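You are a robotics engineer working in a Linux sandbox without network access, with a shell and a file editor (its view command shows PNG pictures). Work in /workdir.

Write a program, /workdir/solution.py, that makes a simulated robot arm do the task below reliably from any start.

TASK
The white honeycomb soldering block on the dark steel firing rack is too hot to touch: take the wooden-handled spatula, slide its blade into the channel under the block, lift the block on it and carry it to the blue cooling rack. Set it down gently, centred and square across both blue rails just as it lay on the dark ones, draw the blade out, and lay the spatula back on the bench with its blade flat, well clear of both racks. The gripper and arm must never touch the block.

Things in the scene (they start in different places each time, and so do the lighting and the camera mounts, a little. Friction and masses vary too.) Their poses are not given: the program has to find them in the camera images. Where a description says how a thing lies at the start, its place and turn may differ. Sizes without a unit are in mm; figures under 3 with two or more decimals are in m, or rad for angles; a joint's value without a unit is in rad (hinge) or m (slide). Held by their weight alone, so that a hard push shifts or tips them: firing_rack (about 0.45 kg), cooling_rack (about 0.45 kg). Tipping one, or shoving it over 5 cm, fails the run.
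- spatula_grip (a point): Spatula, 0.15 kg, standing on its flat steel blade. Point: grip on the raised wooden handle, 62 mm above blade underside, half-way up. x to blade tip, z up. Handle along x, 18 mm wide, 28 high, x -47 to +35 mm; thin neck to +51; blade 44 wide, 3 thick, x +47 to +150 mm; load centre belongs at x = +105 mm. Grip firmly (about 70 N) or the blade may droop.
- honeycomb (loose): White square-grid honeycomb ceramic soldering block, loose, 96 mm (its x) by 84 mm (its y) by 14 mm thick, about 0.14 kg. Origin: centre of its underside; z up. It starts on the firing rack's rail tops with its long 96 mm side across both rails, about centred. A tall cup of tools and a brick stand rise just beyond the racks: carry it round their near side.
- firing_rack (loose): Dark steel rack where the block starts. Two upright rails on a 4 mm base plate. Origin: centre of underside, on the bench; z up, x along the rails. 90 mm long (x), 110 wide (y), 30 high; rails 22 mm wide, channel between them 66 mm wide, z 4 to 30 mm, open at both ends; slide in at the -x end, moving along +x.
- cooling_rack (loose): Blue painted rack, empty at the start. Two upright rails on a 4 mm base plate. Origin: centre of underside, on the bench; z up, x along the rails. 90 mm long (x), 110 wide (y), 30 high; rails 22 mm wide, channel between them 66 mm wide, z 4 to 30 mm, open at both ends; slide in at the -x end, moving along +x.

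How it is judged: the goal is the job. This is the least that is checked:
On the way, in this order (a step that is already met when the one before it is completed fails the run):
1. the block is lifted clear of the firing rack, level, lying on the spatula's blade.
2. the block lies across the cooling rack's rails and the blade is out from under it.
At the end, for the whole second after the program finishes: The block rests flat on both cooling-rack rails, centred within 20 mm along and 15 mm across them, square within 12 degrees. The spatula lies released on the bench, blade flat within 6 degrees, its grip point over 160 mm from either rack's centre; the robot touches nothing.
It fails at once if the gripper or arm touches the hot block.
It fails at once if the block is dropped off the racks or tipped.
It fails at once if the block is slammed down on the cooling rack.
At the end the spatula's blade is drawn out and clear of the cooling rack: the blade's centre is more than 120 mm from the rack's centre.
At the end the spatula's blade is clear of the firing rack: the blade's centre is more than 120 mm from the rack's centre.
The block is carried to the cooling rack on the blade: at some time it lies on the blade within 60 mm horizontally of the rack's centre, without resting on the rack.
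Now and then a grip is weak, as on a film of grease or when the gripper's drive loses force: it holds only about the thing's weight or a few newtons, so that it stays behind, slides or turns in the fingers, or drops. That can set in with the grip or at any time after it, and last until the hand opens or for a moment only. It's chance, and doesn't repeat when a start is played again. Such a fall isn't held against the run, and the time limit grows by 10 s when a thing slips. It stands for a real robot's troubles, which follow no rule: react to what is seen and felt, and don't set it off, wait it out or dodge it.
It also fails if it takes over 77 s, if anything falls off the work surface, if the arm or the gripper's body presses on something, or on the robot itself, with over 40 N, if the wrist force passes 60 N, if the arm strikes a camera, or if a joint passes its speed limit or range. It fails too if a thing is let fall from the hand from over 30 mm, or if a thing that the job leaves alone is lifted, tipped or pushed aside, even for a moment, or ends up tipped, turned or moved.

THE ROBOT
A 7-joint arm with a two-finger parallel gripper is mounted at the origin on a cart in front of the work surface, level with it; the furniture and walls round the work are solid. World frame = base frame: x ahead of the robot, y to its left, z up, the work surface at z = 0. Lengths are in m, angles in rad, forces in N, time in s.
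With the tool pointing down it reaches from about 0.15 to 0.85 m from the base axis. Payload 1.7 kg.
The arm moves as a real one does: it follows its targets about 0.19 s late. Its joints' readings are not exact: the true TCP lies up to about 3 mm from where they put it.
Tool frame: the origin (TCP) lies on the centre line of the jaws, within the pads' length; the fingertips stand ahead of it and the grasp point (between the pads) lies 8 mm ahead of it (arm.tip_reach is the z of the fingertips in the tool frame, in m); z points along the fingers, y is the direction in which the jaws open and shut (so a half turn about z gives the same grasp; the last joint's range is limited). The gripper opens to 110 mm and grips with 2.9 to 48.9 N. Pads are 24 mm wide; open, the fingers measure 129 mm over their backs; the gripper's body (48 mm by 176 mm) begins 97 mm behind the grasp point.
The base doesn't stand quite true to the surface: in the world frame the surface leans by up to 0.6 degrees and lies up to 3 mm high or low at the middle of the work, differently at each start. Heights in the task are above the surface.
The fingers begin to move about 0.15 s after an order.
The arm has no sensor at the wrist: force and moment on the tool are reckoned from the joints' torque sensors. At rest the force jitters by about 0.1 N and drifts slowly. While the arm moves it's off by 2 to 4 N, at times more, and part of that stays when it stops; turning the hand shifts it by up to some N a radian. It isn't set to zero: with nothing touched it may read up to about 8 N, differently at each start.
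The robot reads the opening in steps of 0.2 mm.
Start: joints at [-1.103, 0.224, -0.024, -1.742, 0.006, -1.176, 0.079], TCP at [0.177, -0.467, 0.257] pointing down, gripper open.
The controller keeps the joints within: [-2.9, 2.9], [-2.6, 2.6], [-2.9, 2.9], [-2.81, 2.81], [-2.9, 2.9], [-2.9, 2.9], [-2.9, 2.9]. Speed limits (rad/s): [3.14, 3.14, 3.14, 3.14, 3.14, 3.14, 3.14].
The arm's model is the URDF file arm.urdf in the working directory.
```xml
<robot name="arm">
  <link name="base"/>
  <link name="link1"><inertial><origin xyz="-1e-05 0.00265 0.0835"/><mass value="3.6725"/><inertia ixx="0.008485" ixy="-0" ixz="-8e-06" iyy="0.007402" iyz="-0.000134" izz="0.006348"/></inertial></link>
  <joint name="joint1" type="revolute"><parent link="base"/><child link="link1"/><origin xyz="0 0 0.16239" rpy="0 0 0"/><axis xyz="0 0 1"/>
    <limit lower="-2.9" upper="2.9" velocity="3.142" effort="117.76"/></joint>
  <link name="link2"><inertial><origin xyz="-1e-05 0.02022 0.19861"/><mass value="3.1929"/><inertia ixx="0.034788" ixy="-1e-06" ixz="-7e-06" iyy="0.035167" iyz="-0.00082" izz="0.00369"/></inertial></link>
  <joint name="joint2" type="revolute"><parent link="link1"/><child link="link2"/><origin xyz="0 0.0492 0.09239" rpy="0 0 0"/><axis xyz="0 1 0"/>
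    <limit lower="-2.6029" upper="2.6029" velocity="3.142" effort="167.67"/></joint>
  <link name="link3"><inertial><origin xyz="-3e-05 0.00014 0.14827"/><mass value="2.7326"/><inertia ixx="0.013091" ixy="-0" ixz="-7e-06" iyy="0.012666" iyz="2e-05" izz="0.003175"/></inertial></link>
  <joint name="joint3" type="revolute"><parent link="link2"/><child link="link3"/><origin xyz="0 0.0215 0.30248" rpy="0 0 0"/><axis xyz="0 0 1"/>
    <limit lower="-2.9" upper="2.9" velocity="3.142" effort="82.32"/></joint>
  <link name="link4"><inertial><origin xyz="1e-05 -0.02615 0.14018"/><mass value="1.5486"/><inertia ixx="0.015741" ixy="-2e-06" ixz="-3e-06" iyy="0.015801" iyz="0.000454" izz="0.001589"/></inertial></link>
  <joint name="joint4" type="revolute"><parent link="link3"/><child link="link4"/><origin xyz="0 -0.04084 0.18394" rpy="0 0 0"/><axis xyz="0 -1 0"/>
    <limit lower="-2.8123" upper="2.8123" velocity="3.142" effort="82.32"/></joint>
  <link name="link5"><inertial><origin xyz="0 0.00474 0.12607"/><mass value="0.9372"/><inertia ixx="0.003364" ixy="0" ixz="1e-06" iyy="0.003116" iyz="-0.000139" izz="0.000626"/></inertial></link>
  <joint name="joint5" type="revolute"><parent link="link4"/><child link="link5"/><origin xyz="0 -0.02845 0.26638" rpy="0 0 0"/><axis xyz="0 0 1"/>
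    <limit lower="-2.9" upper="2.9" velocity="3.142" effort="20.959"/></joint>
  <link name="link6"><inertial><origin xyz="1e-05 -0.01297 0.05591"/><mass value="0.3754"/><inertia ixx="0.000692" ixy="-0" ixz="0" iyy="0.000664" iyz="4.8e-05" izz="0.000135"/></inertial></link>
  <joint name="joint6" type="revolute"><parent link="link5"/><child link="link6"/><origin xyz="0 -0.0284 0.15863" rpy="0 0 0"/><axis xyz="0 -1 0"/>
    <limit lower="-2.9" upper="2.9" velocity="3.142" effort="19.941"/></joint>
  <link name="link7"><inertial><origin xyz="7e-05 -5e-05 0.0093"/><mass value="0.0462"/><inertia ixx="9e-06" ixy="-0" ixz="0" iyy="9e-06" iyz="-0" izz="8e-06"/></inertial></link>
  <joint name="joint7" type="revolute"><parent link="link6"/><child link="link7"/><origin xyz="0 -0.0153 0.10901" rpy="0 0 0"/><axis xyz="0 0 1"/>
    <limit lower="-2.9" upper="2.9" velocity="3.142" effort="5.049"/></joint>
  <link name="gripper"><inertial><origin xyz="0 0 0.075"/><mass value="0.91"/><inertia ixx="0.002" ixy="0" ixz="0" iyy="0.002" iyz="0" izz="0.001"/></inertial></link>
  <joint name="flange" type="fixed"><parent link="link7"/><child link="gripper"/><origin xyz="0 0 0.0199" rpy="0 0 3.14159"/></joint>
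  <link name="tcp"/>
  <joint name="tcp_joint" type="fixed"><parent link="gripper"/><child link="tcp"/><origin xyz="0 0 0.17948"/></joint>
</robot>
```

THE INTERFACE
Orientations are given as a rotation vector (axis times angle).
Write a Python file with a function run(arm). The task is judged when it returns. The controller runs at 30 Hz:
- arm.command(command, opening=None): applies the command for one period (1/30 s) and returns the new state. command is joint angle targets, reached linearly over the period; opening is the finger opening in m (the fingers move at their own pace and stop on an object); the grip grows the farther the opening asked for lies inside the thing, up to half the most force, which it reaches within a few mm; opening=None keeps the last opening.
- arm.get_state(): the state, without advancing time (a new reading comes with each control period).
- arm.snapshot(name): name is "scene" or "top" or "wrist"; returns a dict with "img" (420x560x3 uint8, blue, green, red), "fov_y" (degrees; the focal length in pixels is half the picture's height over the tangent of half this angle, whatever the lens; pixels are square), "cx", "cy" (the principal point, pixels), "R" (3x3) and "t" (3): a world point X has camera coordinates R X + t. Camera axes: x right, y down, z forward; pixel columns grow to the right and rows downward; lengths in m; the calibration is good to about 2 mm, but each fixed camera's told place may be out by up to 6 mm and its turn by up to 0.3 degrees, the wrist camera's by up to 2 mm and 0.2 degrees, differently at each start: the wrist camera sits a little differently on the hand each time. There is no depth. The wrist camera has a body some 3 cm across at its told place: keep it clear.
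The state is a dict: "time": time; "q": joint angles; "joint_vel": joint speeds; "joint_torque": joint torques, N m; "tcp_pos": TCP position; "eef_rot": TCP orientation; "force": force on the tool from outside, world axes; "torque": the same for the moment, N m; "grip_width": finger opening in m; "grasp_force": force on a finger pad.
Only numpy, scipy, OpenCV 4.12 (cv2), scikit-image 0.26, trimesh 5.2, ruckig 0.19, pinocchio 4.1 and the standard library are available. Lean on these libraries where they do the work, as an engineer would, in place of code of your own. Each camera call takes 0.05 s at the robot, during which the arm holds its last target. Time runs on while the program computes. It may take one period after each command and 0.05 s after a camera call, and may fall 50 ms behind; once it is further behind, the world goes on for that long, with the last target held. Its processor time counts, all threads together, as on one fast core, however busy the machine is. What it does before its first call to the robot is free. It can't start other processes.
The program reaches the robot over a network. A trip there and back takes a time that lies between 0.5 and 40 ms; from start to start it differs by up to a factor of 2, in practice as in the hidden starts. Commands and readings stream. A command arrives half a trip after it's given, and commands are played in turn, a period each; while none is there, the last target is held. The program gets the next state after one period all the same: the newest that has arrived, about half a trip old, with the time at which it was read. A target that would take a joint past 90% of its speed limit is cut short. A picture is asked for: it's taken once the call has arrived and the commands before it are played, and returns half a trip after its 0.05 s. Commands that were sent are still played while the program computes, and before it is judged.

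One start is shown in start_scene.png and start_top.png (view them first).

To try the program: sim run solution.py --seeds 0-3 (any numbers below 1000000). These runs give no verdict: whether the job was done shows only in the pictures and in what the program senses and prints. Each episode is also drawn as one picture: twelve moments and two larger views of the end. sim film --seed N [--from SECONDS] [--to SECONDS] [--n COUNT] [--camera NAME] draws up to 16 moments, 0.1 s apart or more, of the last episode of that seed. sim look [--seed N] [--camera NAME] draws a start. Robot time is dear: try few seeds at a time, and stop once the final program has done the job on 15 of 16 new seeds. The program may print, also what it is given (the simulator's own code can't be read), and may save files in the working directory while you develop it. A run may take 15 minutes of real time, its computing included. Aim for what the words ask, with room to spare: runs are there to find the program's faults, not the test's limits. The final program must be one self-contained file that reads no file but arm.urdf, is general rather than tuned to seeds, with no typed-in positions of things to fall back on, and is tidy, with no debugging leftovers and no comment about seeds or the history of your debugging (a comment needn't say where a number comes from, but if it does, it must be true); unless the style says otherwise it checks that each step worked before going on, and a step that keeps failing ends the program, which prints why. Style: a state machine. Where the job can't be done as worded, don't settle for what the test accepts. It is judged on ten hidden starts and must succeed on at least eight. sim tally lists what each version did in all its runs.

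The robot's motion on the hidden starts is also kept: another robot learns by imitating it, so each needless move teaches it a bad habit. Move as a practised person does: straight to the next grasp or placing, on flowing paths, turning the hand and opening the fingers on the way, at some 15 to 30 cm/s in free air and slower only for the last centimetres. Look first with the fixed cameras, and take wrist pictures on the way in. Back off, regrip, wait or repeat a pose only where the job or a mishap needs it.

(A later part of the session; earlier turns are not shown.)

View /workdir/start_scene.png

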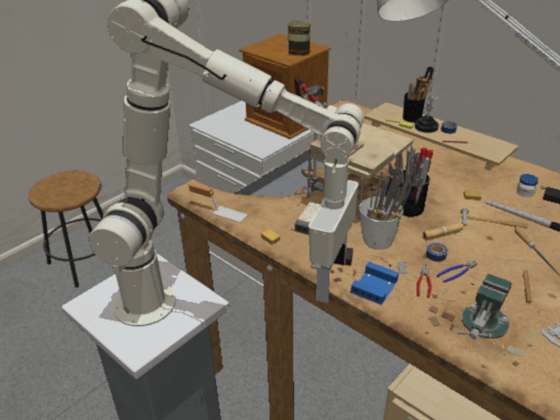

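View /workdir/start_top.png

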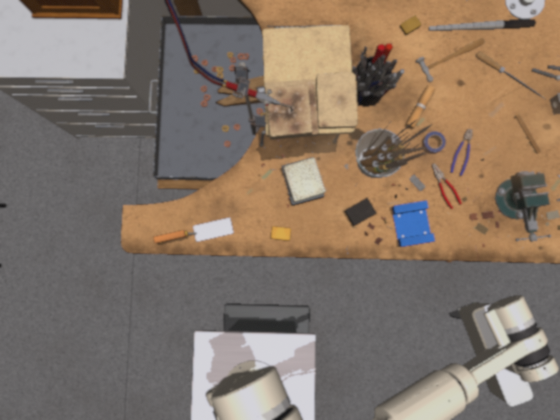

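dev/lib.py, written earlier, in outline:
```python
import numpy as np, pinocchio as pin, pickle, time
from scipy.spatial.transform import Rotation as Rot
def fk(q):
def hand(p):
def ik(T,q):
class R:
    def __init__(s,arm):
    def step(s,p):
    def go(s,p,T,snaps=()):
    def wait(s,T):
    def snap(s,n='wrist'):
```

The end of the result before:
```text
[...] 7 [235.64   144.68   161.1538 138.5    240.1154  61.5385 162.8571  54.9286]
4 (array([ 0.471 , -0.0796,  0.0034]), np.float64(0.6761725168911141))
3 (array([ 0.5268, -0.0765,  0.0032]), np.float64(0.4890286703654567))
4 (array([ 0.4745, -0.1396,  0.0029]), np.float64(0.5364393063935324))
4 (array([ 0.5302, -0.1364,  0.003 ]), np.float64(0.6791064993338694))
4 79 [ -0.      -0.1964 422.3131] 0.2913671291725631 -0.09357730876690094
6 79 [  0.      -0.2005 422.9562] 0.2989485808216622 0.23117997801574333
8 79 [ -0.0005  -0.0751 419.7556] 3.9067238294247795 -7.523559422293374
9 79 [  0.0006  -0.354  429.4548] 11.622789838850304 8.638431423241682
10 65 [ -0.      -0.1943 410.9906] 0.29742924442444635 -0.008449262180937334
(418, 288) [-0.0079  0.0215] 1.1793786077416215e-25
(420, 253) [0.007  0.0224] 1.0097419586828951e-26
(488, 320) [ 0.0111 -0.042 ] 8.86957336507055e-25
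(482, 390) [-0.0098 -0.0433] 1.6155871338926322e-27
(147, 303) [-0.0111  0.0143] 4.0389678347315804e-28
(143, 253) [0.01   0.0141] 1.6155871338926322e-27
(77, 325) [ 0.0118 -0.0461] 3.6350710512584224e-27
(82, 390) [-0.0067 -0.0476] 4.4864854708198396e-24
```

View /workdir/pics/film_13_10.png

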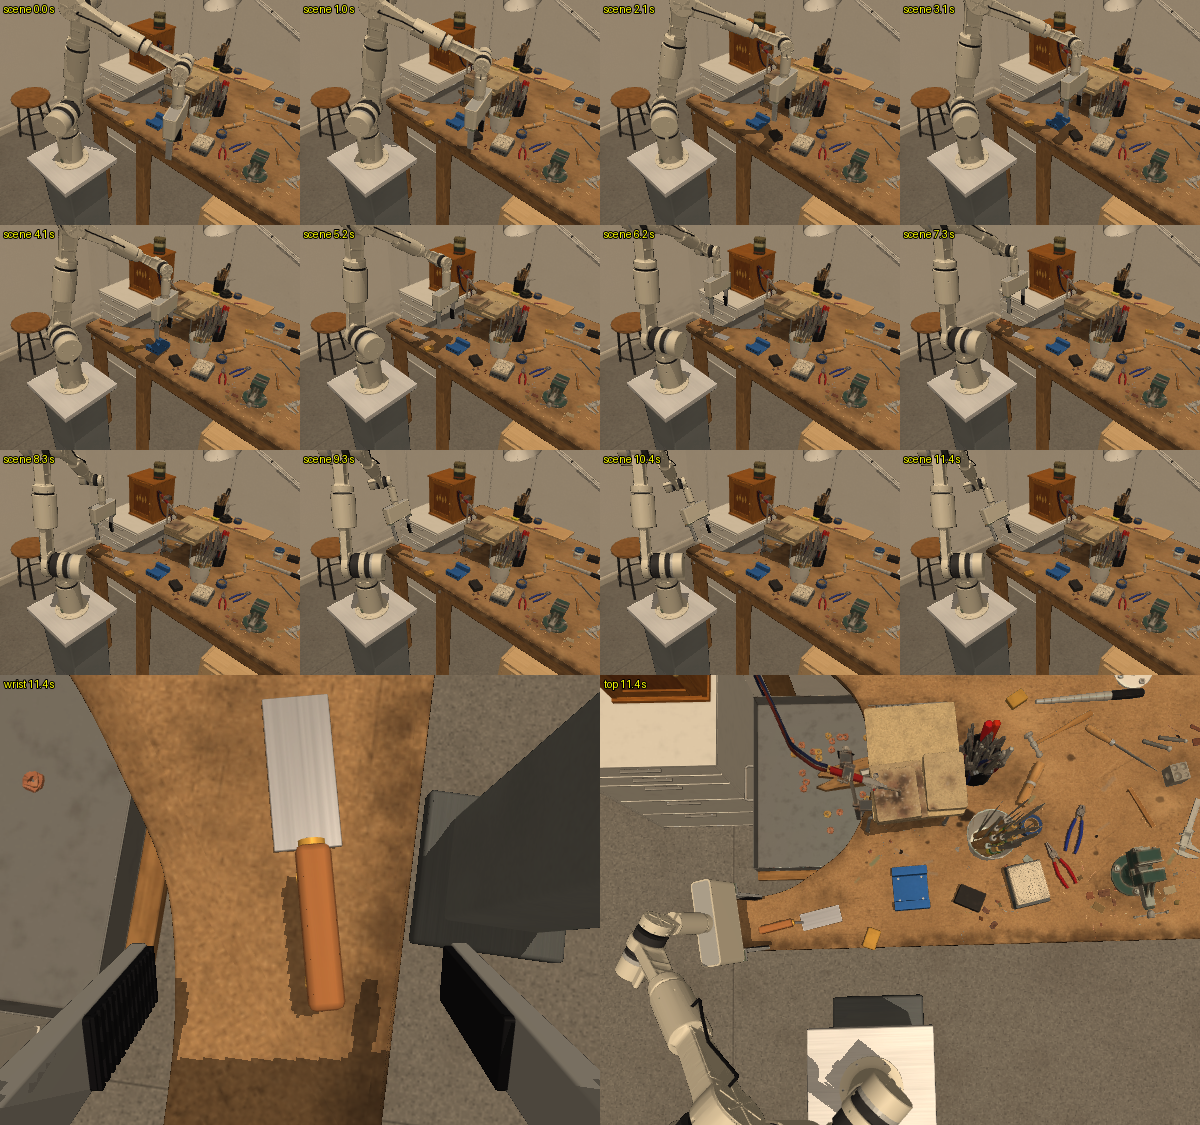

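```bash
cd /workdir; cat > dev/p1.py <<'E'
"""Move a hot soldering block from the firing rack to the cooling rack on a spatula.

The top camera finds the things, the wrist camera measures them on the way in by fitting
their outlines, and a state machine (class Job) does the work and checks every step.

Frames (z up): a rack's origin is the centre of its underside, x along the rails; the
block's is the centre of its underside, x along its short side; the spatula's is the load
centre on the blade's underside, x to the tip.
"""
from collections import deque, namedtuple
from itertools import combinations, product

import cv2
import numpy as np
import pinocchio as pin
from scipy.interpolate import BPoly
from scipy.spatial.transform import Rotation

MM = 1e-3
DEG = np.pi / 180
PERIOD = 1 / 30


# ---------------------------------------------------------------- geometry

def frame(x=0.0, y=0.0, z=0.0, yaw=0.0, pitch=0.0, roll=0.0):
    """Homogeneous transform; a positive pitch dips the x axis."""
    pose = np.eye(4)
    pose[:3, :3] = pin.rpy.rpyToMatrix(roll, pitch, yaw)
    pose[:3, 3] = x, y, z
    return pose


def coords(pose):
    """x, y, z, yaw, pitch, roll of a transform."""
    return np.r_[pose[:3, 3], pin.rpy.matrixToRpy(pose[:3, :3].copy())[::-1]]


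def levelled(pose):
    return frame(*coords(pose)[:4])


def relative(base, pose):
    return np.linalg.inv(base) @ pose


def apply(pose, points):
    return points @ pose[:3, :3].T + pose[:3, 3]


def distance(a, b):
    """Horizontal distance between the origins of two frames."""
    return np.linalg.norm(a[:2, 3] - b[:2, 3])


class Shape:
    """A union of boxes (x0, x1, y0, y1, z0, z1 in mm) with sample points along their edges."""

    def __init__(self, *boxes):
        self.boxes = MM * np.array(boxes, float).reshape(-1, 3, 2)
        points, tangents, faces = [], [], []
        axes = np.eye(3)
        for box, (a, b), (i, j) in product(self.boxes, combinations(range(3), 2),
                                           product((0, 1), repeat=2)):
            along = 3 - a - b
            for s in np.arange(box[along, 0] + 3 * MM, box[along, 1] - 2 * MM, 3 * MM):
                points.append(s * axes[along] + box[a, i] * axes[a] + box[b, j] * axes[b])
                tangents.append(axes[along])
                faces.append([(2 * i - 1) * axes[a], (2 * j - 1) * axes[b]])
        self.points, self.tangents, self.faces = map(np.array, (points, tangents, faces))

    def crossed(self, pose, eye, points, margin=0.0):
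        """Which of the lines of sight from the eye through the points pass through the shape."""
        back = np.linalg.inv(pose)
        eye = apply(back, eye)
        rays = apply(back, points) - eye + 1e-12
        slabs = (self.boxes + [-margin, margin] - eye[:, None]) / rays[:, None, :, None]
        enter, leave = slabs.min(3).max(2), slabs.max(3).min(2)
        return ((enter < leave) & (leave > 0)).any(1)


RACK = Shape((-45, 45, -55, -33, 0, 30), (-45, 45, 33, 55, 0, 30), (-45, 45, -33, 33, 0, 4))
BLOCK = Shape((-42, 42, -48, 48, 0, 14))
BLADE = Shape((-58, 45, -22, 22, 0, 3))
HANDLE = Shape((-152, -64, -9, 9, 48, 76), (-66, -52, -4, 4, 3, 60))
FINGER = Shape((-14, 14, -8, 8, -60, 21), (-22, 22, -12, 12, -100, -40))

RAIL_TOP = 30 * MM
RACK_END = 45 * MM
BLADE_TIP = 45 * MM
BLADE_THICKNESS = 3 * MM
HANDLE_WIDTH = 18 * MM
GRIP_POINT = frame(-105 * MM, 0, 62 * MM)


# ---------------------------------------------------------------- vision

Fit = namedtuple("Fit", "pose support count")
Fit.good = property(lambda fit: fit.count >= 20 and fit.support >= 0.6)


class View:
    """A calibrated picture."""

    def __init__(self, shot):
        self.image = shot["img"]
        self.size = np.array(self.image.shape[1::-1])
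        self.focal = self.size[1] / 2 / np.tan(shot["fov_y"] * DEG / 2)
        self.centre = np.array([shot["cx"], shot["cy"]])
        self.from_world = np.eye(4)
        self.from_world[:3, :3], self.from_world[:3, 3] = shot["R"], shot["t"]
        self.pose = np.linalg.inv(self.from_world)
        self.eye = self.pose[:3, 3]
        blue, _, red = self.image[::6, ::6].reshape(-1, 3).T + 1.0
        wood = (blue < 0.62 * red) & (red > 60)
        self.wood_ratio = np.median(blue[wood] / red[wood]) if wood.any() else 0.45

    def project(self, points):
        seen = apply(self.from_world, points)
        return self.centre + self.focal * seen[..., :2] / np.maximum(seen[..., 2:], 1e-3)

    def colours(self, pixels):
        pixels = pixels.astype(np.float32)
        return cv2.remap(self.image, pixels, None, cv2.INTER_LINEAR).astype(np.float32)

    def not_wood(self, colours):
        """Zero on the bench, lit or shaded; positive on grey, white and blue."""
        return colours[..., 0] - self.wood_ratio * colours[..., 2]

    def brightness(self, colours):
        return colours[..., 1]

    def outline(self, shape, pose, hidden_by):
        """The visible points of a shape's outline, and their outward normals in the picture."""
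        to_eye = apply(np.linalg.inv(pose), self.eye) - shape.points
        facing = np.einsum("nfk,nk->nf", shape.faces, to_eye) > 0
        rim = facing[:, 0] != facing[:, 1]
        points, tangents = shape.points[rim], shape.tangents[rim]
        outward = np.cross(tangents, to_eye[rim])
        outward *= np.sign(np.einsum("nfk,nk->n", shape.faces[rim], outward))[:, None]
        outward /= np.linalg.norm(outward, axis=1, keepdims=True)
        world = apply(pose, points)
        pixels = self.project(world)
        along = self.project(apply(pose, points + MM * tangents)) - pixels
        normals = along[:, ::-1] * [1, -1] / (np.linalg.norm(along, axis=1, keepdims=True) + 1e-9)
        beside = apply(pose, points + 1.5 * MM * outward)
        normals *= np.sign(np.sum(normals * (self.project(beside) - pixels), 1))[:, None]
        keep = ((pixels > 4) & (pixels < self.size - 5)).all(1)
        keep &= ~shape.crossed(pose, self.eye, beside)
        for other, other_pose in hidden_by:
            keep &= ~other.crossed(other_pose, self.eye, world, 1.5 * MM)
        return points[keep], normals[keep]

    def edge_profiles(self, pixels, normals, reach, tone):
        """How steeply the tone falls at each whole pixel within reach along the normals."""
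        steps = np.arange(-reach - 1, reach + 2)
        values = tone(self.colours(pixels[:, None] + steps[:, None] * normals[:, None]))
        return values[:, :-2] - values[:, 2:]

    def fit(self, shape, guess, tone, spread, search=0, hidden_by=(), pivot=np.eye(4)):
        """Fit a shape's outline to the picture.

        The shape is higher in tone than its surroundings. `spread` is the uncertainty of the
        guess (x, y, z, yaw, pitch, roll about `pivot`), `search` how many pixels it may be off.
        """
        base, back = guess @ pivot, np.linalg.inv(pivot)
        change, shift = np.zeros(6), np.zeros(2)
        for reach in (5, 3, 2):
            pose = base @ frame(*change) @ back
            points, normals = self.outline(shape, pose, hidden_by)
            if len(points) < 8:
                return Fit(guess, 0.0, len(points))
            pixels = self.project(apply(pose, points))
            if search:
                shift = self.best_shift(pixels, normals, search, tone)
            profiles = self.edge_profiles(pixels + shift, normals, reach + 1, tone)
            peak = profiles[:, 1:-1].argmax(1) + 1
            before, top, after = (profiles[np.arange(len(peak)), peak + k] for k in (-1, 0, 1))
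            subpixel = np.clip((after - before) / (2 * (2 * top - before - after) + 1e-6), -1, 1)
            offsets = peak - reach - 1 + subpixel + normals @ shift
            is_edge = (top > 14) & (top >= before) & (top >= after)
            slopes = np.stack([
                np.sum(normals * (self.project(apply(base @ frame(*(change + d)) @ back, points))
                                  - pixels), 1) / 1e-5 for d in 1e-5 * np.eye(6)], 1)
            misses = offsets - normals @ shift
            for scale in (reach, 1.5, 0.7, 0.7):
                weighted = slopes.T * (is_edge / (1 + (misses / scale) ** 2) ** 2) / 4
                step = np.linalg.solve(weighted @ slopes + np.diag(spread ** -2),
                                       weighted @ offsets - change / spread ** 2)
                misses = offsets - slopes @ step
            change += step
            search, shift = 0, np.zeros(2)
        support = np.mean(is_edge & (np.abs(misses) < 1.3))
        return Fit(base @ frame(*change) @ back, support, len(points))

    def best_shift(self, pixels, normals, search, tone):
        """The shift in the picture that lays an outline on the most edges."""
        profiles = self.edge_profiles(pixels, normals, search, tone)
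        profiles = cv2.blur(np.tanh(profiles / 40), (3, 1))
        shifts = np.mgrid[-search:search + 1:2, -search:search + 1:2].reshape(2, -1).T
        shifts = shifts[np.linalg.norm(shifts, axis=1) <= search]
        columns = np.rint(shifts @ normals.T).astype(int) + search
        return shifts[profiles[np.arange(len(pixels)), columns].sum(1).argmax()].astype(float)


class Plan:
    """The top picture redrawn as a map of the space in front of the robot."""

    CELL = 4 * MM
    CORNER = np.array([0.25, -0.62])
    CELLS = (115, 280)

    def __init__(self, view):
        self.view = view

    def masks(self, height):
        cells = np.moveaxis(np.indices(self.CELLS), 0, -1) * self.CELL + self.CORNER
        points = np.dstack([cells, np.full(self.CELLS, height)])
        blue, green, red = np.moveaxis(self.view.colours(self.view.project(points)) + 1, -1, 0)
        wood = blue < 1.35 * self.view.wood_ratio * red
        is_blue = blue > 1.6 * red
        return {"blue": is_blue, "pale": ~wood & ~is_blue & (green > 0.7 * np.median(green[wood]))}

    def find(self, colour, length, width, height):
        """The best free-standing rectangle of a colour at a height: score, x, y, yaw."""
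        mask = self.masks(height)[colour].astype(np.float32)
        u, v = np.mgrid[-22:23, -22:23] * self.CELL
        best = (-np.inf,)
        for yaw in np.arange(0, 180, 6) * DEG:
            c, s = np.cos(yaw), np.sin(yaw)
            outside = np.maximum(abs(c * u + s * v) - length / 2, abs(c * v - s * u) - width / 2)
            body, ring = outside < 0, (outside > 2 * MM) & (outside < 16 * MM)
            kernel = (body / body.sum() - ring / ring.sum()).astype(np.float32)
            _, score, _, (column, row) = cv2.minMaxLoc(cv2.filter2D(mask, -1, kernel))
            best = max(best, (score, *(self.CORNER + self.CELL * np.array([row, column])), yaw))
        return best

    def handle_contrast(self, spatula):
        """How much redder than its surroundings the place of a spatula's handle is."""
        x, y = np.meshgrid(np.arange(-145, -72, 4), [-22, 0, 22])
        points = apply(spatula, MM * np.dstack([x, y, np.full(x.shape, 70)]))
        colours = self.view.colours(self.view.project(points)) + 1
        left, middle, right = np.median(colours[..., 2] / colours[..., 1], axis=1)
        return middle - max(left, right)
E
cat > dev/t1.py <<'E'
import sys; sys.path.insert(0,'dev')
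from p1 import *
import pickle,glob,time
np.set_printoptions(precision=4,suppress=True,linewidth=170)
cv2.setNumThreads(1)
def coarse(shot):
    t=time.process_time(); P=Plan(View(shot))
    b=P.find('pale',.103,.044,.003); k=P.find('pale',.084,.096,.044); r=P.find('blue',.09,.11,.02)
    sp=[frame(b[1],b[2],0,b[3]+a)@frame(.0065) for a in(0,-np.pi)]
    print(np.array(b),np.array(k),np.array(r),np.array([P.handle_contrast(s) for s in sp]),round(P.view.wood_ratio,2),round(time.process_time()-t,3))
    return sp[1],frame(k[1],k[2],.03,k[3]-np.pi),frame(r[1],r[2],0,r[3]-np.pi)
for f in sorted(glob.glob('data/s_*')): coarse(pickle.load(open(f,'rb'))['top'])
log,p=pickle.load(open('data/e1.pkl','rb'))
sp,bl,rk=coarse(p[0])
LOOSE=np.array([.015,.015,.005,.1,.004,.004])
import lib
def show(n,f,t): c=coords(f.pose); print(n,c[:3]*1000,c[3:]/DEG,round(f.support,2),f.count,round(time.process_time()-t,4))
for i in range(3,12):
    v=View(p[i]); H=lib.fk(p[i]['before']['q']); H=v.pose@np.linalg.inv(relative(lib.fk(p[2]['before']['q']),View(p[2]).pose))
    fing=[(FINGER,H@frame(0,s*.062)) for s in(-1,1)]
    t=time.process_time(); f=v.fit(RACK,rk,v.not_wood,LOOSE,28,fing); f.count>10 and show(f'{i} blue',f,t)
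    t=time.process_time(); f=v.fit(BLADE,sp,v.not_wood,LOOSE,28,fing+[(HANDLE,sp)]); f.count>10 and show(f'{i} blade',f,t)
    t=time.process_time(); f=v.fit(BLOCK,bl,v.brightness,LOOSE,28,fing)
    if f.count>10:
        show(f'{i} block',f,t)
        t=time.process_time(); g=v.fit(RACK,f.pose@frame(z=-.03),v.not_wood,np.array([.003,.003,.0003,.04,.001,.001]),0,fing+[(BLOCK,f.pose)]); show(f'{i} fire',g,t)
E
python3 dev/t1.py
```

```text
[0.9689 0.41   0.084  1.6755] [ 0.8629  0.47   -0.328   1.9897] [ 0.8849  0.558  -0.08    1.6755] [0.0031 0.2845] 0.47 0.164
[0.9688 0.41   0.14   1.885 ] [ 0.8488  0.546  -0.072   1.5708] [ 0.8963  0.47   -0.336   1.7802] [-0.0058  0.2233] 0.51 0.162
[0.9938 0.47   0.132  2.0944] [ 0.8889  0.522  -0.032   1.6755] [ 0.8663  0.466  -0.352   1.5708] [0.005 0.199] 0.5 0.16
[0.978  0.438  0.192  1.7802] [ 0.8617  0.426  -0.344   1.7802] [ 0.8963  0.522  -0.036   1.6755] [0.0003 0.1856] 0.52 0.161
[0.9527 0.446  0.136  1.885 ] [ 0.9043  0.522  -0.092   1.5708] [ 0.8922  0.45   -0.412   1.5708] [-0.0029  0.2129] 0.49 0.16
[0.9245 0.406  0.208  1.7802] [ 0.9228  0.45   -0.388   1.5708] [ 0.8953  0.558  -0.076   1.5708] [-0.0016  0.2071] 0.47 0.16
[0.9367 0.406  0.212  1.7802] [ 0.8413  0.486  -0.08    1.6755] [ 0.8347  0.486  -0.36    1.6755] [-0.0056  0.1812] 0.52 0.163
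[0.9623 0.442  0.1    1.7802] [ 0.8816  0.426  -0.36    1.4661] [ 0.9092  0.534  -0.008   1.885 ] [-0.0056  0.2192] 0.5 0.162
[0.9623 0.442  0.212  1.6755] [ 0.8943  0.482  -0.304   1.7802] [ 0.9076  0.482  -0.116   1.885 ] [-0.0025  0.2092] 0.5 0.161
[0.9344 0.442  0.132  1.885 ] [ 0.8827  0.51   -0.132   1.5708] [ 0.8549  0.43   -0.404   1.7802] [-0.0044  0.223 ] 0.45 0.161
[0.9748 0.43   0.124  1.7802] [ 0.8537  0.494  -0.404   1.7802] [ 0.872   0.498  -0.108   1.6755] [-0.0029  0.2218] 0.5 0.163
[0.9519 0.446  0.136  1.885 ] [ 0.9187  0.53   -0.096   1.4661] [ 0.8986  0.442  -0.32    1.5708] [-0.003   0.1959] 0.51 0.162
[0.9748 0.43   0.124  1.7802] [ 0.8537  0.494  -0.404   1.7802] [ 0.872   0.498  -0.108   1.6755] [-0.0029  0.2218] 0.5 0.166
3 blue [ 501.4981 -108.122     0.0291] [-86.6011  -0.0001  -0.0031] 1.0 45 0.0039
3 block [ 505.0456 -404.4511   27.5012] [-77.1327   0.0009  -0.0039] 0.84 100 0.0028
3 fire [ 503.4243 -407.0359   -2.5016] [-78.2336   0.0011  -0.004 ] 1.0 39 0.0035
4 blue [ 501.3361 -106.4448   -4.9484] [-86.821   -0.0114   0.0153] 0.99 111 0.0038
5 blue [ 501.2814 -106.5531   -4.9448] [-86.7614  -0.014    0.0101] 1.0 113 0.0037
6 blue [ 501.1321 -107.1157   -4.9458] [-86.577    0.0006   0.0064] 1.0 129 0.0038
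7 blue [ 500.8507 -107.9575   -4.9421] [-86.6895   0.0183  -0.0057] 1.0 161 0.0044
7 blade [432.6191 118.7558  -2.0433] [-77.2194  -0.0005  -0.0031] 1.0 67 0.0024
8 blade [432.1093 117.7785  -1.9808] [-77.1356  -0.0043  -0.0008] 1.0 88 0.0024
9 blade [431.8401 117.265   -1.9933] [-77.126    0.0035  -0.0006] 1.0 88 0.0024
10 blade [431.4235 116.6951  -2.6175] [-77.1287  -0.002    0.0001] 1.0 52 0.0022
11 blade [431.5249 114.9439  -4.0628] [-77.0441   0.0086   0.0003] 1.0 83 0.0023
```

```bash
cd /workdir; cat > dev/p2.py <<'E'

    def near_edge(self, y0, y1):
        """The x of the bench's near edge between two values of y."""
        first, last = sorted(int((y - self.CORNER[1]) / self.CELL) for y in (y0, y1))
        share = self.masks(0.0)["wood"][:, first:last + 1].mean(1)
        return self.CORNER[0] + self.CELL * np.argmax(share > 0.5)


# ---------------------------------------------------------------- motion

class Hand:
    """Moves the hand along smooth paths.

    The hand's frame is the TCP's turned over, so that z points up the fingers and x to the
    wrist camera's side. An aim point runs along each path and the arm is sent a moving average
    of it, so one move flows into the next.
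    """

    TURN_OVER = frame(roll=np.pi)
    WINDOW = np.hanning(14)[1:-1] / np.hanning(14).sum()
    METRES_PER_UNIT = np.array([1, 1, 1, 0.25, 0.25, 0.25])

    def __init__(self, arm, model):
        self.arm, self.model, self.data = arm, model, model.createData()
        self.tcp = model.getFrameId("tcp")
        self.state = arm.get_state()
        self.joints = np.array(self.state["q"])
        self.elbow = self.joints[2]
        self.opening = None
        self.aims = deque([coords(self.pose)] * len(self.WINDOW), len(self.WINDOW))

    def forward(self, joints):
        pin.framesForwardKinematics(self.model, self.data, np.asarray(joints))
        return self.data.oMf[self.tcp].homogeneous @ self.TURN_OVER

    def inverse(self, pose):
        joints = self.joints.copy()
        for _ in range(3):
            now = self.forward(joints)
            error = np.r_[pose[:3, 3] - now[:3, 3], pin.log3(pose[:3, :3] @ now[:3, :3].T),
                          self.elbow - joints[2]]
            jacobian = pin.computeFrameJacobian(self.model, self.data, joints, self.tcp,
                                                pin.LOCAL_WORLD_ALIGNED)
            joints += np.linalg.solve(np.vstack([jacobian, np.eye(7)[2]]), error)
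        if (np.abs(joints) > self.model.upperPositionLimit - 0.05).any() \
                or np.abs(joints - self.joints).max() > 2.5 * PERIOD:
            raise Failure("the arm cannot reach the pose it needs")
        return joints

    @property
    def pose(self):
        """Where the hand is now."""
        return self.forward(self.state["q"])

    @property
    def aim(self):
        """Where the hand is bound for."""
        return frame(*self.aims[-1])

    def step(self, aim=None):
        self.aims.append(self.aims[-1] if aim is None else aim)
        self.joints = self.inverse(frame(*(self.WINDOW @ np.array(self.aims))))
        self.state = self.arm.command(self.joints, self.opening)

    def path(self, poses, speed):
        """The aims, a period apart, along the Bezier curve with these control poses."""
        controls = np.array([self.aims[-1]] + [coords(pose) for pose in poses])
        curve = BPoly(controls[:, None], [0, 1])
        u = np.linspace(0, 1, 60)
        lengths = np.linalg.norm(np.diff(curve(u), axis=0) * self.METRES_PER_UNIT, axis=1)
        along = np.r_[0, np.cumsum(lengths)]
        count = int(np.ceil(along[-1] / (speed * PERIOD)))
        return curve(np.interp(np.linspace(0, along[-1], count + 1)[1:], along, u))

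    def is_within(self, tolerance):
        return np.linalg.norm((coords(self.pose) - self.aims[-1]) * self.METRES_PER_UNIT) < tolerance


# ---------------------------------------------------------------- the job

class Failure(Exception):
    """The job cannot go on."""


class Slip(Exception):
    """The spatula is no longer held as it should be."""


def spread(x, y, z, yaw, pitch=0.2, roll=0.2):
    """Standard deviations of a pose, given in mm and degrees."""
    return np.array([x * MM, y * MM, z * MM, yaw * DEG, pitch * DEG, roll * DEG])


FREE_SPEED, CARRY_SPEED, NEAR_SPEED, TOUCH_SPEED = 0.28, 0.18, 0.11, 0.03

# The hand takes the handle's front part, which shortens the load's lever, and leans back so
# that the wrist camera sees the whole blade.
PINCH = GRIP_POINT @ frame(x=12 * MM)
GRASP = PINCH @ frame(pitch=-25 * DEG) @ frame(z=2 * MM)
READY_OPENING = 55 * MM

TRAVEL_HEIGHT = 60 * MM
CARRY_HEIGHT = 50 * MM

# The blade enters and leaves a channel tip down, so that its heel clears what lies before it.
SCOOP_PITCH = 10 * DEG
MOUTH_HEIGHT = 20 * MM


def scoop_pose(rack, depth, pitch=SCOOP_PITCH, lift=0.0):
    """The spatula's pose with its tip `depth` past the mouth of a rack's channel."""
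    return rack @ frame(-RACK_END, 0, MOUTH_HEIGHT + lift, pitch=pitch) @ frame(depth - BLADE_TIP)


def raised(pose, height):
    return frame(z=height) @ pose


class Job:
    """The state machine: each state is a method that returns the next state."""

    def __init__(self, arm, model):
        self.arm = arm
        self.hand = Hand(arm, model)
        self.camera = View(arm.snapshot("wrist"))
        self.mount = relative(self.hand.pose, self.camera.pose)
        self.held = np.linalg.inv(GRASP)
        self.measured = set()
        self.things = {}

    def run(self):
        state = self.look
        while state:
            print(round(self.hand.state["time"], 2), state.__name__)
            state = state()

    # ---- moving

    def move(self, *spatula_poses, speed, watch=None):
        back = np.linalg.inv(self.held)
        for aim in self.hand.path([pose @ back for pose in spatula_poses], speed):
            self.hand.step(aim)
            if watch:
                watch()

    def wait(self, done, seconds=1.5, watch=None):
        for _ in range(round(seconds / PERIOD)):
            if done():
                return True
            self.hand.step()
            if watch:
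                watch()
        return done()

    def arrive(self, tolerance):
        self.wait(lambda: self.hand.is_within(tolerance))

    # ---- seeing

    def wrist_view(self):
        view = View(self.arm.snapshot("wrist"))
        hand = view.pose @ np.linalg.inv(self.mount)
        side = self.hand.state["grip_width"] / 2 + 6 * MM
        fingers = [(FINGER, hand @ frame(y=y) @ Hand.TURN_OVER) for y in (-side, side)]
        return view, hand, fingers

    def measure_in_passing(self):
        camera = self.hand.pose @ self.mount
        for name, lowest_row in (("block", 190), ("cooling", 190), ("spatula", 290)):
            if name not in self.measured:
                x, y, z = relative(camera, self.things[name])[:3, 3]
                column, row = self.camera.centre + self.camera.focal * np.array([x, y]) / z
                if 90 < column < 470 and 60 < row < lowest_row:
                    self.measure(name)

    def measure(self, name):
        view, _, fingers = self.wrist_view()
        guess, rough = self.things[name], spread(15, 15, 5, 6)
        if name == "block":
            fit = view.fit(BLOCK, guess, view.brightness, rough, 28, fingers)
            rack = view.fit(RACK, raised(fit.pose, -RAIL_TOP), view.not_wood, spread(3, 3, 0.3, 2),
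                            6, fingers + [(BLOCK, fit.pose)])
            self.things["firing"] = levelled(rack.pose if rack.good else raised(fit.pose, -RAIL_TOP))
            dbg("firing", rack)
        elif name == "cooling":
            fit = view.fit(RACK, guess, view.not_wood, rough, 28, fingers)
        else:
            fit = view.fit(BLADE, guess, view.not_wood, rough, 28, fingers + [(HANDLE, guess)])
        dbg(name, fit)
        if fit.good:
            self.things[name] = levelled(fit.pose)
            self.measured.add(name)

    def check_blade(self):
        view, hand, fingers = self.wrist_view()
        guess = hand @ self.held
        fit = view.fit(BLADE, guess, view.not_wood, spread(2, 2, 2, 1, 2, 0.3), 12,
                       fingers + [(HANDLE, guess)], PINCH)
        dbg("blade", fit); dbg(" change", fit._replace(pose=relative(guess, fit.pose)))
        self.held = relative(hand, fit.pose)
        return fit.pose

    def check_load(self):
        view, hand, fingers = self.wrist_view()
        spatula = hand @ self.held
        guess = spatula @ self.load
        fit = view.fit(BLOCK, guess, view.brightness, spread(4, 4, 2, 3, 2, 0.5), 12, fingers + [(HANDLE, spatula)])
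        dbg("load", fit); dbg(" rel", fit._replace(pose=relative(spatula, fit.pose)))

    # ---- states

    def look(self):
        plan = Plan(View(self.arm.snapshot("top")))
        score, x, y, yaw = plan.find("pale", 103 * MM, 44 * MM, BLADE_THICKNESS)
        spatula = max((frame(x, y, 0, heading) @ frame(6.5 * MM) for heading in (yaw, yaw - np.pi)),
                      key=plan.handle_contrast)
        self.things["spatula"] = spatula
        for name, z, shape in (("block", RAIL_TOP, ("pale", 84 * MM, 96 * MM, 44 * MM)),
                               ("cooling", 0, ("blue", 90 * MM, 110 * MM, 20 * MM))):
            score, x, y, yaw = plan.find(*shape)
            self.things[name] = max((frame(x, y, z, heading) for heading in (yaw, yaw - np.pi)),
                                    key=lambda pose: pose[:3, 0] @ spatula[:3, 0])
        self.lane = plan.near_edge(self.things["block"][1, 3], self.things["cooling"][1, 3]) + 90 * MM
        print("lane", self.lane)
        return self.reach

    def reach(self):
        spatula = self.things["spatula"]
        racks = sorted((self.things["block"], self.things["cooling"]), key=lambda p: -distance(p, spatula))
        heading = coords(spatula)[3]
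        over = [frame(rack[0, 3] - 0.05, rack[1, 3] - 0.08, 0.15, heading) for rack in racks]
        self.move(*over, spatula @ frame(30 * MM, 0, 70 * MM), speed=FREE_SPEED, watch=self.measure_in_passing)
        self.hand.opening = READY_OPENING
        self.wait(lambda: "spatula" in self.measured, watch=self.measure_in_passing)
        spatula = self.things["spatula"]
        self.move(raised(spatula, 40 * MM), raised(spatula, 15 * MM), speed=0.2)
        self.move(spatula, speed=NEAR_SPEED)
        return self.grip

    def grip(self):
        self.arrive(12 * MM)
        self.hand.opening = 0.0
        self.wait(lambda: self.hand.state["grasp_force"] > 15)
        self.wait(lambda: False, 0.1)
        self.home = self.check_blade()
        return self.approach

    def approach(self):
        rack = self.things["firing"]
        self.move(raised(self.home, 35 * MM), speed=0.15)
        self.check_blade()
        gate = scoop_pose(rack, -45 * MM, lift=22 * MM)
        self.move(raised(self.home, TRAVEL_HEIGHT + 0.01), gate, speed=FREE_SPEED)
        self.move(scoop_pose(rack, -20 * MM), speed=NEAR_SPEED)
        self.check_blade()
        return self.scoop

    def scoop(self):
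        rack = self.things["firing"]
        self.move(scoop_pose(rack, 50 * MM), speed=NEAR_SPEED)
        along = relative(rack, self.things["block"])[0, 3]
        self.under = rack @ frame(along, 0, MOUTH_HEIGHT)
        self.move(scoop_pose(rack, 70 * MM, 6 * DEG), self.under, speed=0.08)
        self.arrive(4 * MM)
        self.load = frame(z=BLADE_THICKNESS)
        self.check_load()
        self.move(raised(self.under, 12 * MM), speed=TOUCH_SPEED)
        self.move(raised(self.under, CARRY_HEIGHT - MOUTH_HEIGHT), speed=NEAR_SPEED)
        self.arrive(8 * MM)
        self.check_load()
        return self.carry

    def carry(self):
        start, end = coords(self.hand.aim @ self.held), coords(raised(self.things["cooling"], CARRY_HEIGHT))
        controls = [start + share * (end - start) for share in (0.2, 0.8)]
        for control in controls:
            control[0] = min(control[0], self.lane)
        self.move(*(frame(*c) for c in controls), frame(*end), speed=CARRY_SPEED)
        self.check_load()
        return self.lower

    def lower(self):
        rack = self.things["cooling"]
        self.move(raised(rack, 36 * MM), speed=0.06)
        self.check_load()
        self.move(raised(rack, MOUTH_HEIGHT), speed=TOUCH_SPEED)
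        self.arrive(2 * MM)
        self.check_load()
        return self.withdraw

    def withdraw(self):
        rack = self.things["cooling"]
        self.move(scoop_pose(rack, 70 * MM, 6 * DEG), scoop_pose(rack, 50 * MM), speed=0.08)
        self.move(scoop_pose(rack, -20 * MM), speed=NEAR_SPEED)
        self.move(scoop_pose(rack, -45 * MM, lift=22 * MM), speed=0.18)
        self.check_blade()
        return self.put_back

    def put_back(self):
        self.move(raised(self.home, TRAVEL_HEIGHT + 0.02), raised(self.home, 20 * MM), speed=FREE_SPEED)
        self.check_blade()
        self.move(self.home, speed=0.05)
        self.arrive(1 * MM)
        self.check_blade()
        self.hand.opening = READY_OPENING
        self.wait(lambda: self.hand.state["grip_width"] > 30 * MM)
        self.move(raised(self.home, 70 * MM), speed=0.2)
        self.arrive(2 * MM)
        self.measure("spatula")
        self.arm.snapshot("top")


def dbg(n, f):
    c = coords(f.pose); print("   ", n, np.round(c[:3] * 1000, 1), np.round(c[3:] / DEG, 2), round(f.support, 2), f.count)


def run(arm):
    np.set_printoptions(suppress=True)
    Job(arm, pin.buildModelFromUrdf("arm.urdf")).run()
E
sed -i 's/return {"blue": is_blue, "pale"/return {"wood": wood, "blue": is_blue, "pale"/' dev/p1.py
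cat > dev/rec.py <<'E'


class _Rec:
    def __init__(s, arm): s.arm=arm; s.log=[]; s.pics=[]; s.tip_reach=arm.tip_reach
    def get_state(s): return s.arm.get_state()
    def command(s,q,opening=None):
        st=s.arm.command(q,opening); s.log.append(dict(st,qc=np.array(q),op=opening)); return st
    def snapshot(s,n):
        c=s.arm.snapshot(n); s.pics.append(dict(c,name=n,time=s.arm.get_state()['time'])); return c
_run=run
def run(arm):
    import pickle,time
    r=_Rec(arm)
    try: _run(r)
    finally:
        n=f'data/r_{time.time_ns()//1000%10**9}.pkl'; pickle.dump((r.log,r.pics),open(n,'wb')); print(n)
E
cat dev/p1.py dev/p2.py dev/rec.py > dev/v1.py; sim run dev/v1.py --seeds 10
```

```text
seed 10: ran (19.43 s, 0.2 s of it while the program computed)
  peaks (forces smoothed over 0.04 s; joint_speed as a share of its limit): {'wrist_N': 4.01, 'joint_speed': 0.39}
  printed:
    0.0 look
    lane 0.43999999999999995
    0.0 reach
        firing [ 502.6 -407.1    1.2] [-78.51   0.01  -0.  ] 0.78 118
        block [ 495.4 -407.3   31.1] [-77.36   0.01  -0.  ] 0.76 124
        cooling [ 500.4 -109.2   -5.8] [-86.6    0.01  -0.01] 0.9 156
        spatula [431.6 115.9  -3.3] [-76.98  -0.    -0.  ] 1.0 87
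    4.1 grip
        blade [432.4 115.1  -3.1] [-77.36  -0.13   0.07] 1.0 81
         change [ 1.   0.3 -0.2] [-0.39 -0.15  0.02] 1.0 81
    4.97 approach
        blade [432.3 114.8  -3.5] [-77.31   0.08  -0.  ] 1.0 82
         change [ 0.1  0.  -0.6] [-0.04  0.25 -0.  ] 1.0 82
        blade [ 474.5 -260.9   58.6] [-78.54   9.54   0.06] 1.0 82
         change [-0.1 -0.  -0.1] [-0.    0.05 -0.  ] 1.0 82
    7.23 scoop
        load [ 503.1 -404.4   24.8] [-77.6    0.76   0.03] 0.59 119
         rel [-0.6  1.4  3.8] [0.98 0.19 0.01] 0.59 119
        load [ 500.9 -400.6   48.5] [-77.79  -0.16   0.01] 0.58 113
         rel [-5.6 -0.6  3. ] [ 0.73 -0.14 -0.02] 0.58 113
    10.07 carry
        load [ 471.7 -169.3   49.7] [-84.17   0.22   0.09] 0.47 119
         rel [4.7 1.4 3.4] [ 0.81  0.21 -0.  ] 0.47 119
    11.95 lower
        load [ 486.2 -125.4   47.8] [-85.29   0.12  -0.04] 0.5 119
         rel [-2.  -0.6  3.1] [ 0.83  0.13 -0.04] 0.5 119
        load [ 503.1 -108.2   19.7] [-86.42  -0.05   0.02] 0.5 119
         rel [-0.8  2.7  4.5] [ 0.16 -0.04  0.03] 0.5 119
    13.28 withdraw
        blade [495.3 -14.   23.7] [-86.39  10.04   0.06] 0.84 82
         change [-0.   0.3 -0.1] [ 0.19  0.03 -0.  ] 0.84 82
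    14.97 put_back
        blade [466.1  66.8  57.7] [-82.37   5.62   0.25] 1.0 82
         change [ 0.   0.  -0.1] [ 0.02  0.05 -0.  ] 1.0 82
        blade [432.6 115.1  -2.6] [-77.38  -0.07   0.08] 1.0 82
         change [ 0.1  0.  -0.1] [-0.    0.03 -0.  ] 1.0 82
        spatula [432.5 115.6  -4.4] [-77.22   0.    -0.  ] 1.0 83
    data/r_979286866.pkl
seed 10 drawn, picture: /workdir/pics/film_14_10.png
1 run
```

View /workdir/pics/film_14_10.png

```bash
cd /workdir; cat > dev/sheet.py <<'E'
import sys,pickle,cv2,numpy as np
log,p=pickle.load(open(sys.argv[1],'rb'))
idx=[int(a) for a in sys.argv[2:]] or range(len(p))
ims=[]
for i in idx:
    im=p[i]['img'].copy(); cv2.putText(im,'%d %.2f'%(i,p[i]['time']),(5,20),0,.7,(0,255,0),2); ims.append(im)
while len(ims)%4: ims.append(0*ims[0])
S=np.vstack([np.hstack(ims[i:i+4]) for i in range(0,len(ims),4)])
cv2.imwrite('pics/a.png',cv2.resize(S,None,fx=.85,fy=.85,interpolation=cv2.INTER_AREA))
E
python3 dev/sheet.py data/r_979286866.pkl; python3 -c "import matplotlib; print('mpl')"
```

View /workdir/pics/a.png

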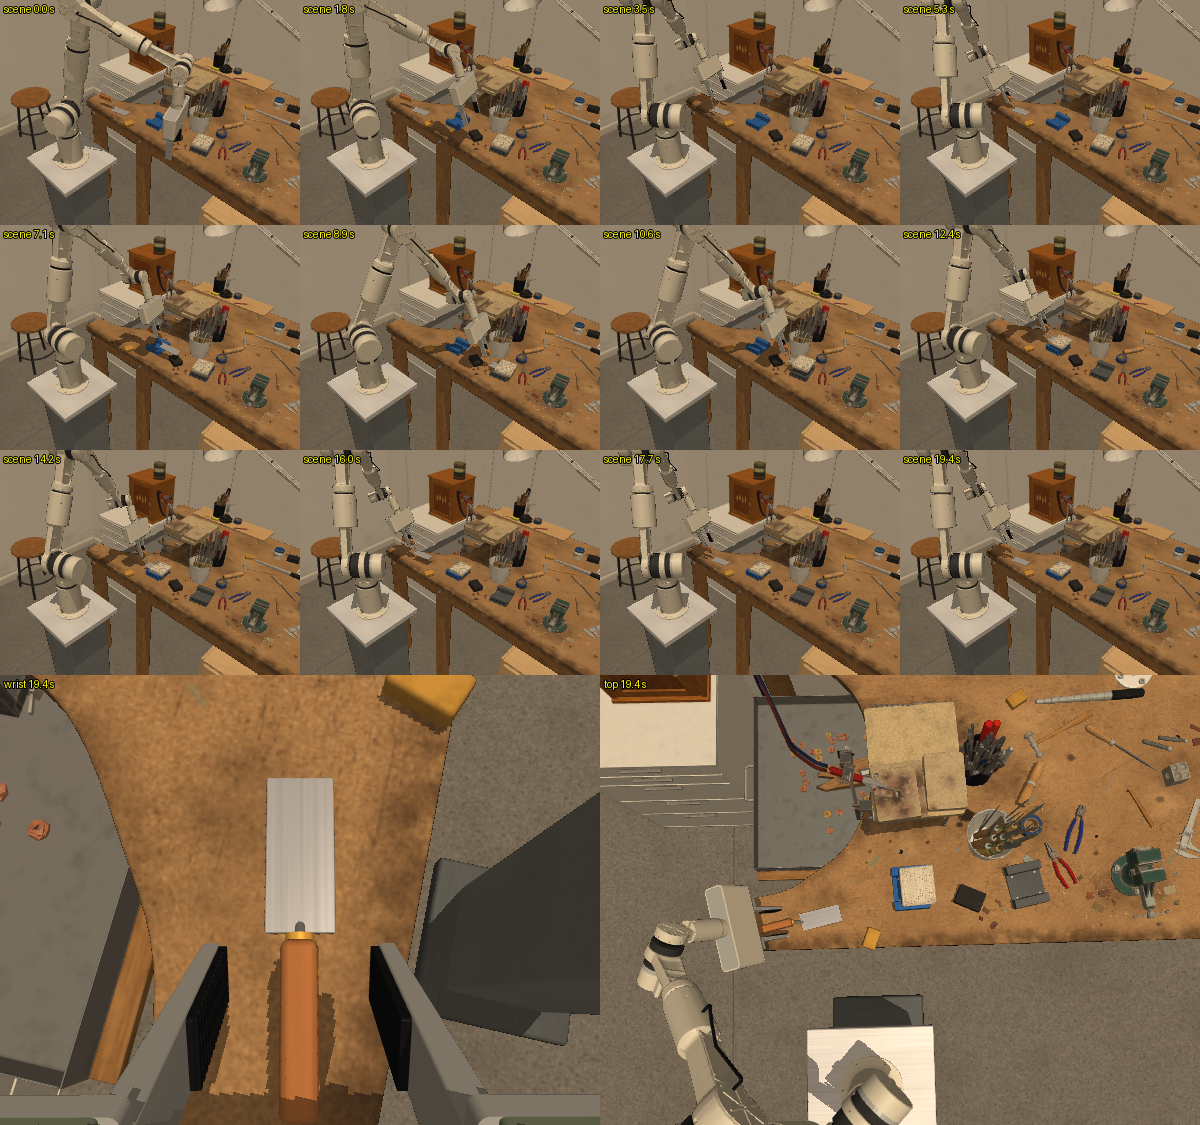

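```text
Traceback (most recent call last):
  File "<string>", line 1, in <module>
    import matplotlib; print('mpl')
    ^^^^^^^^^^^^^^^^^
ModuleNotFoundError: No module named 'matplotlib'
```

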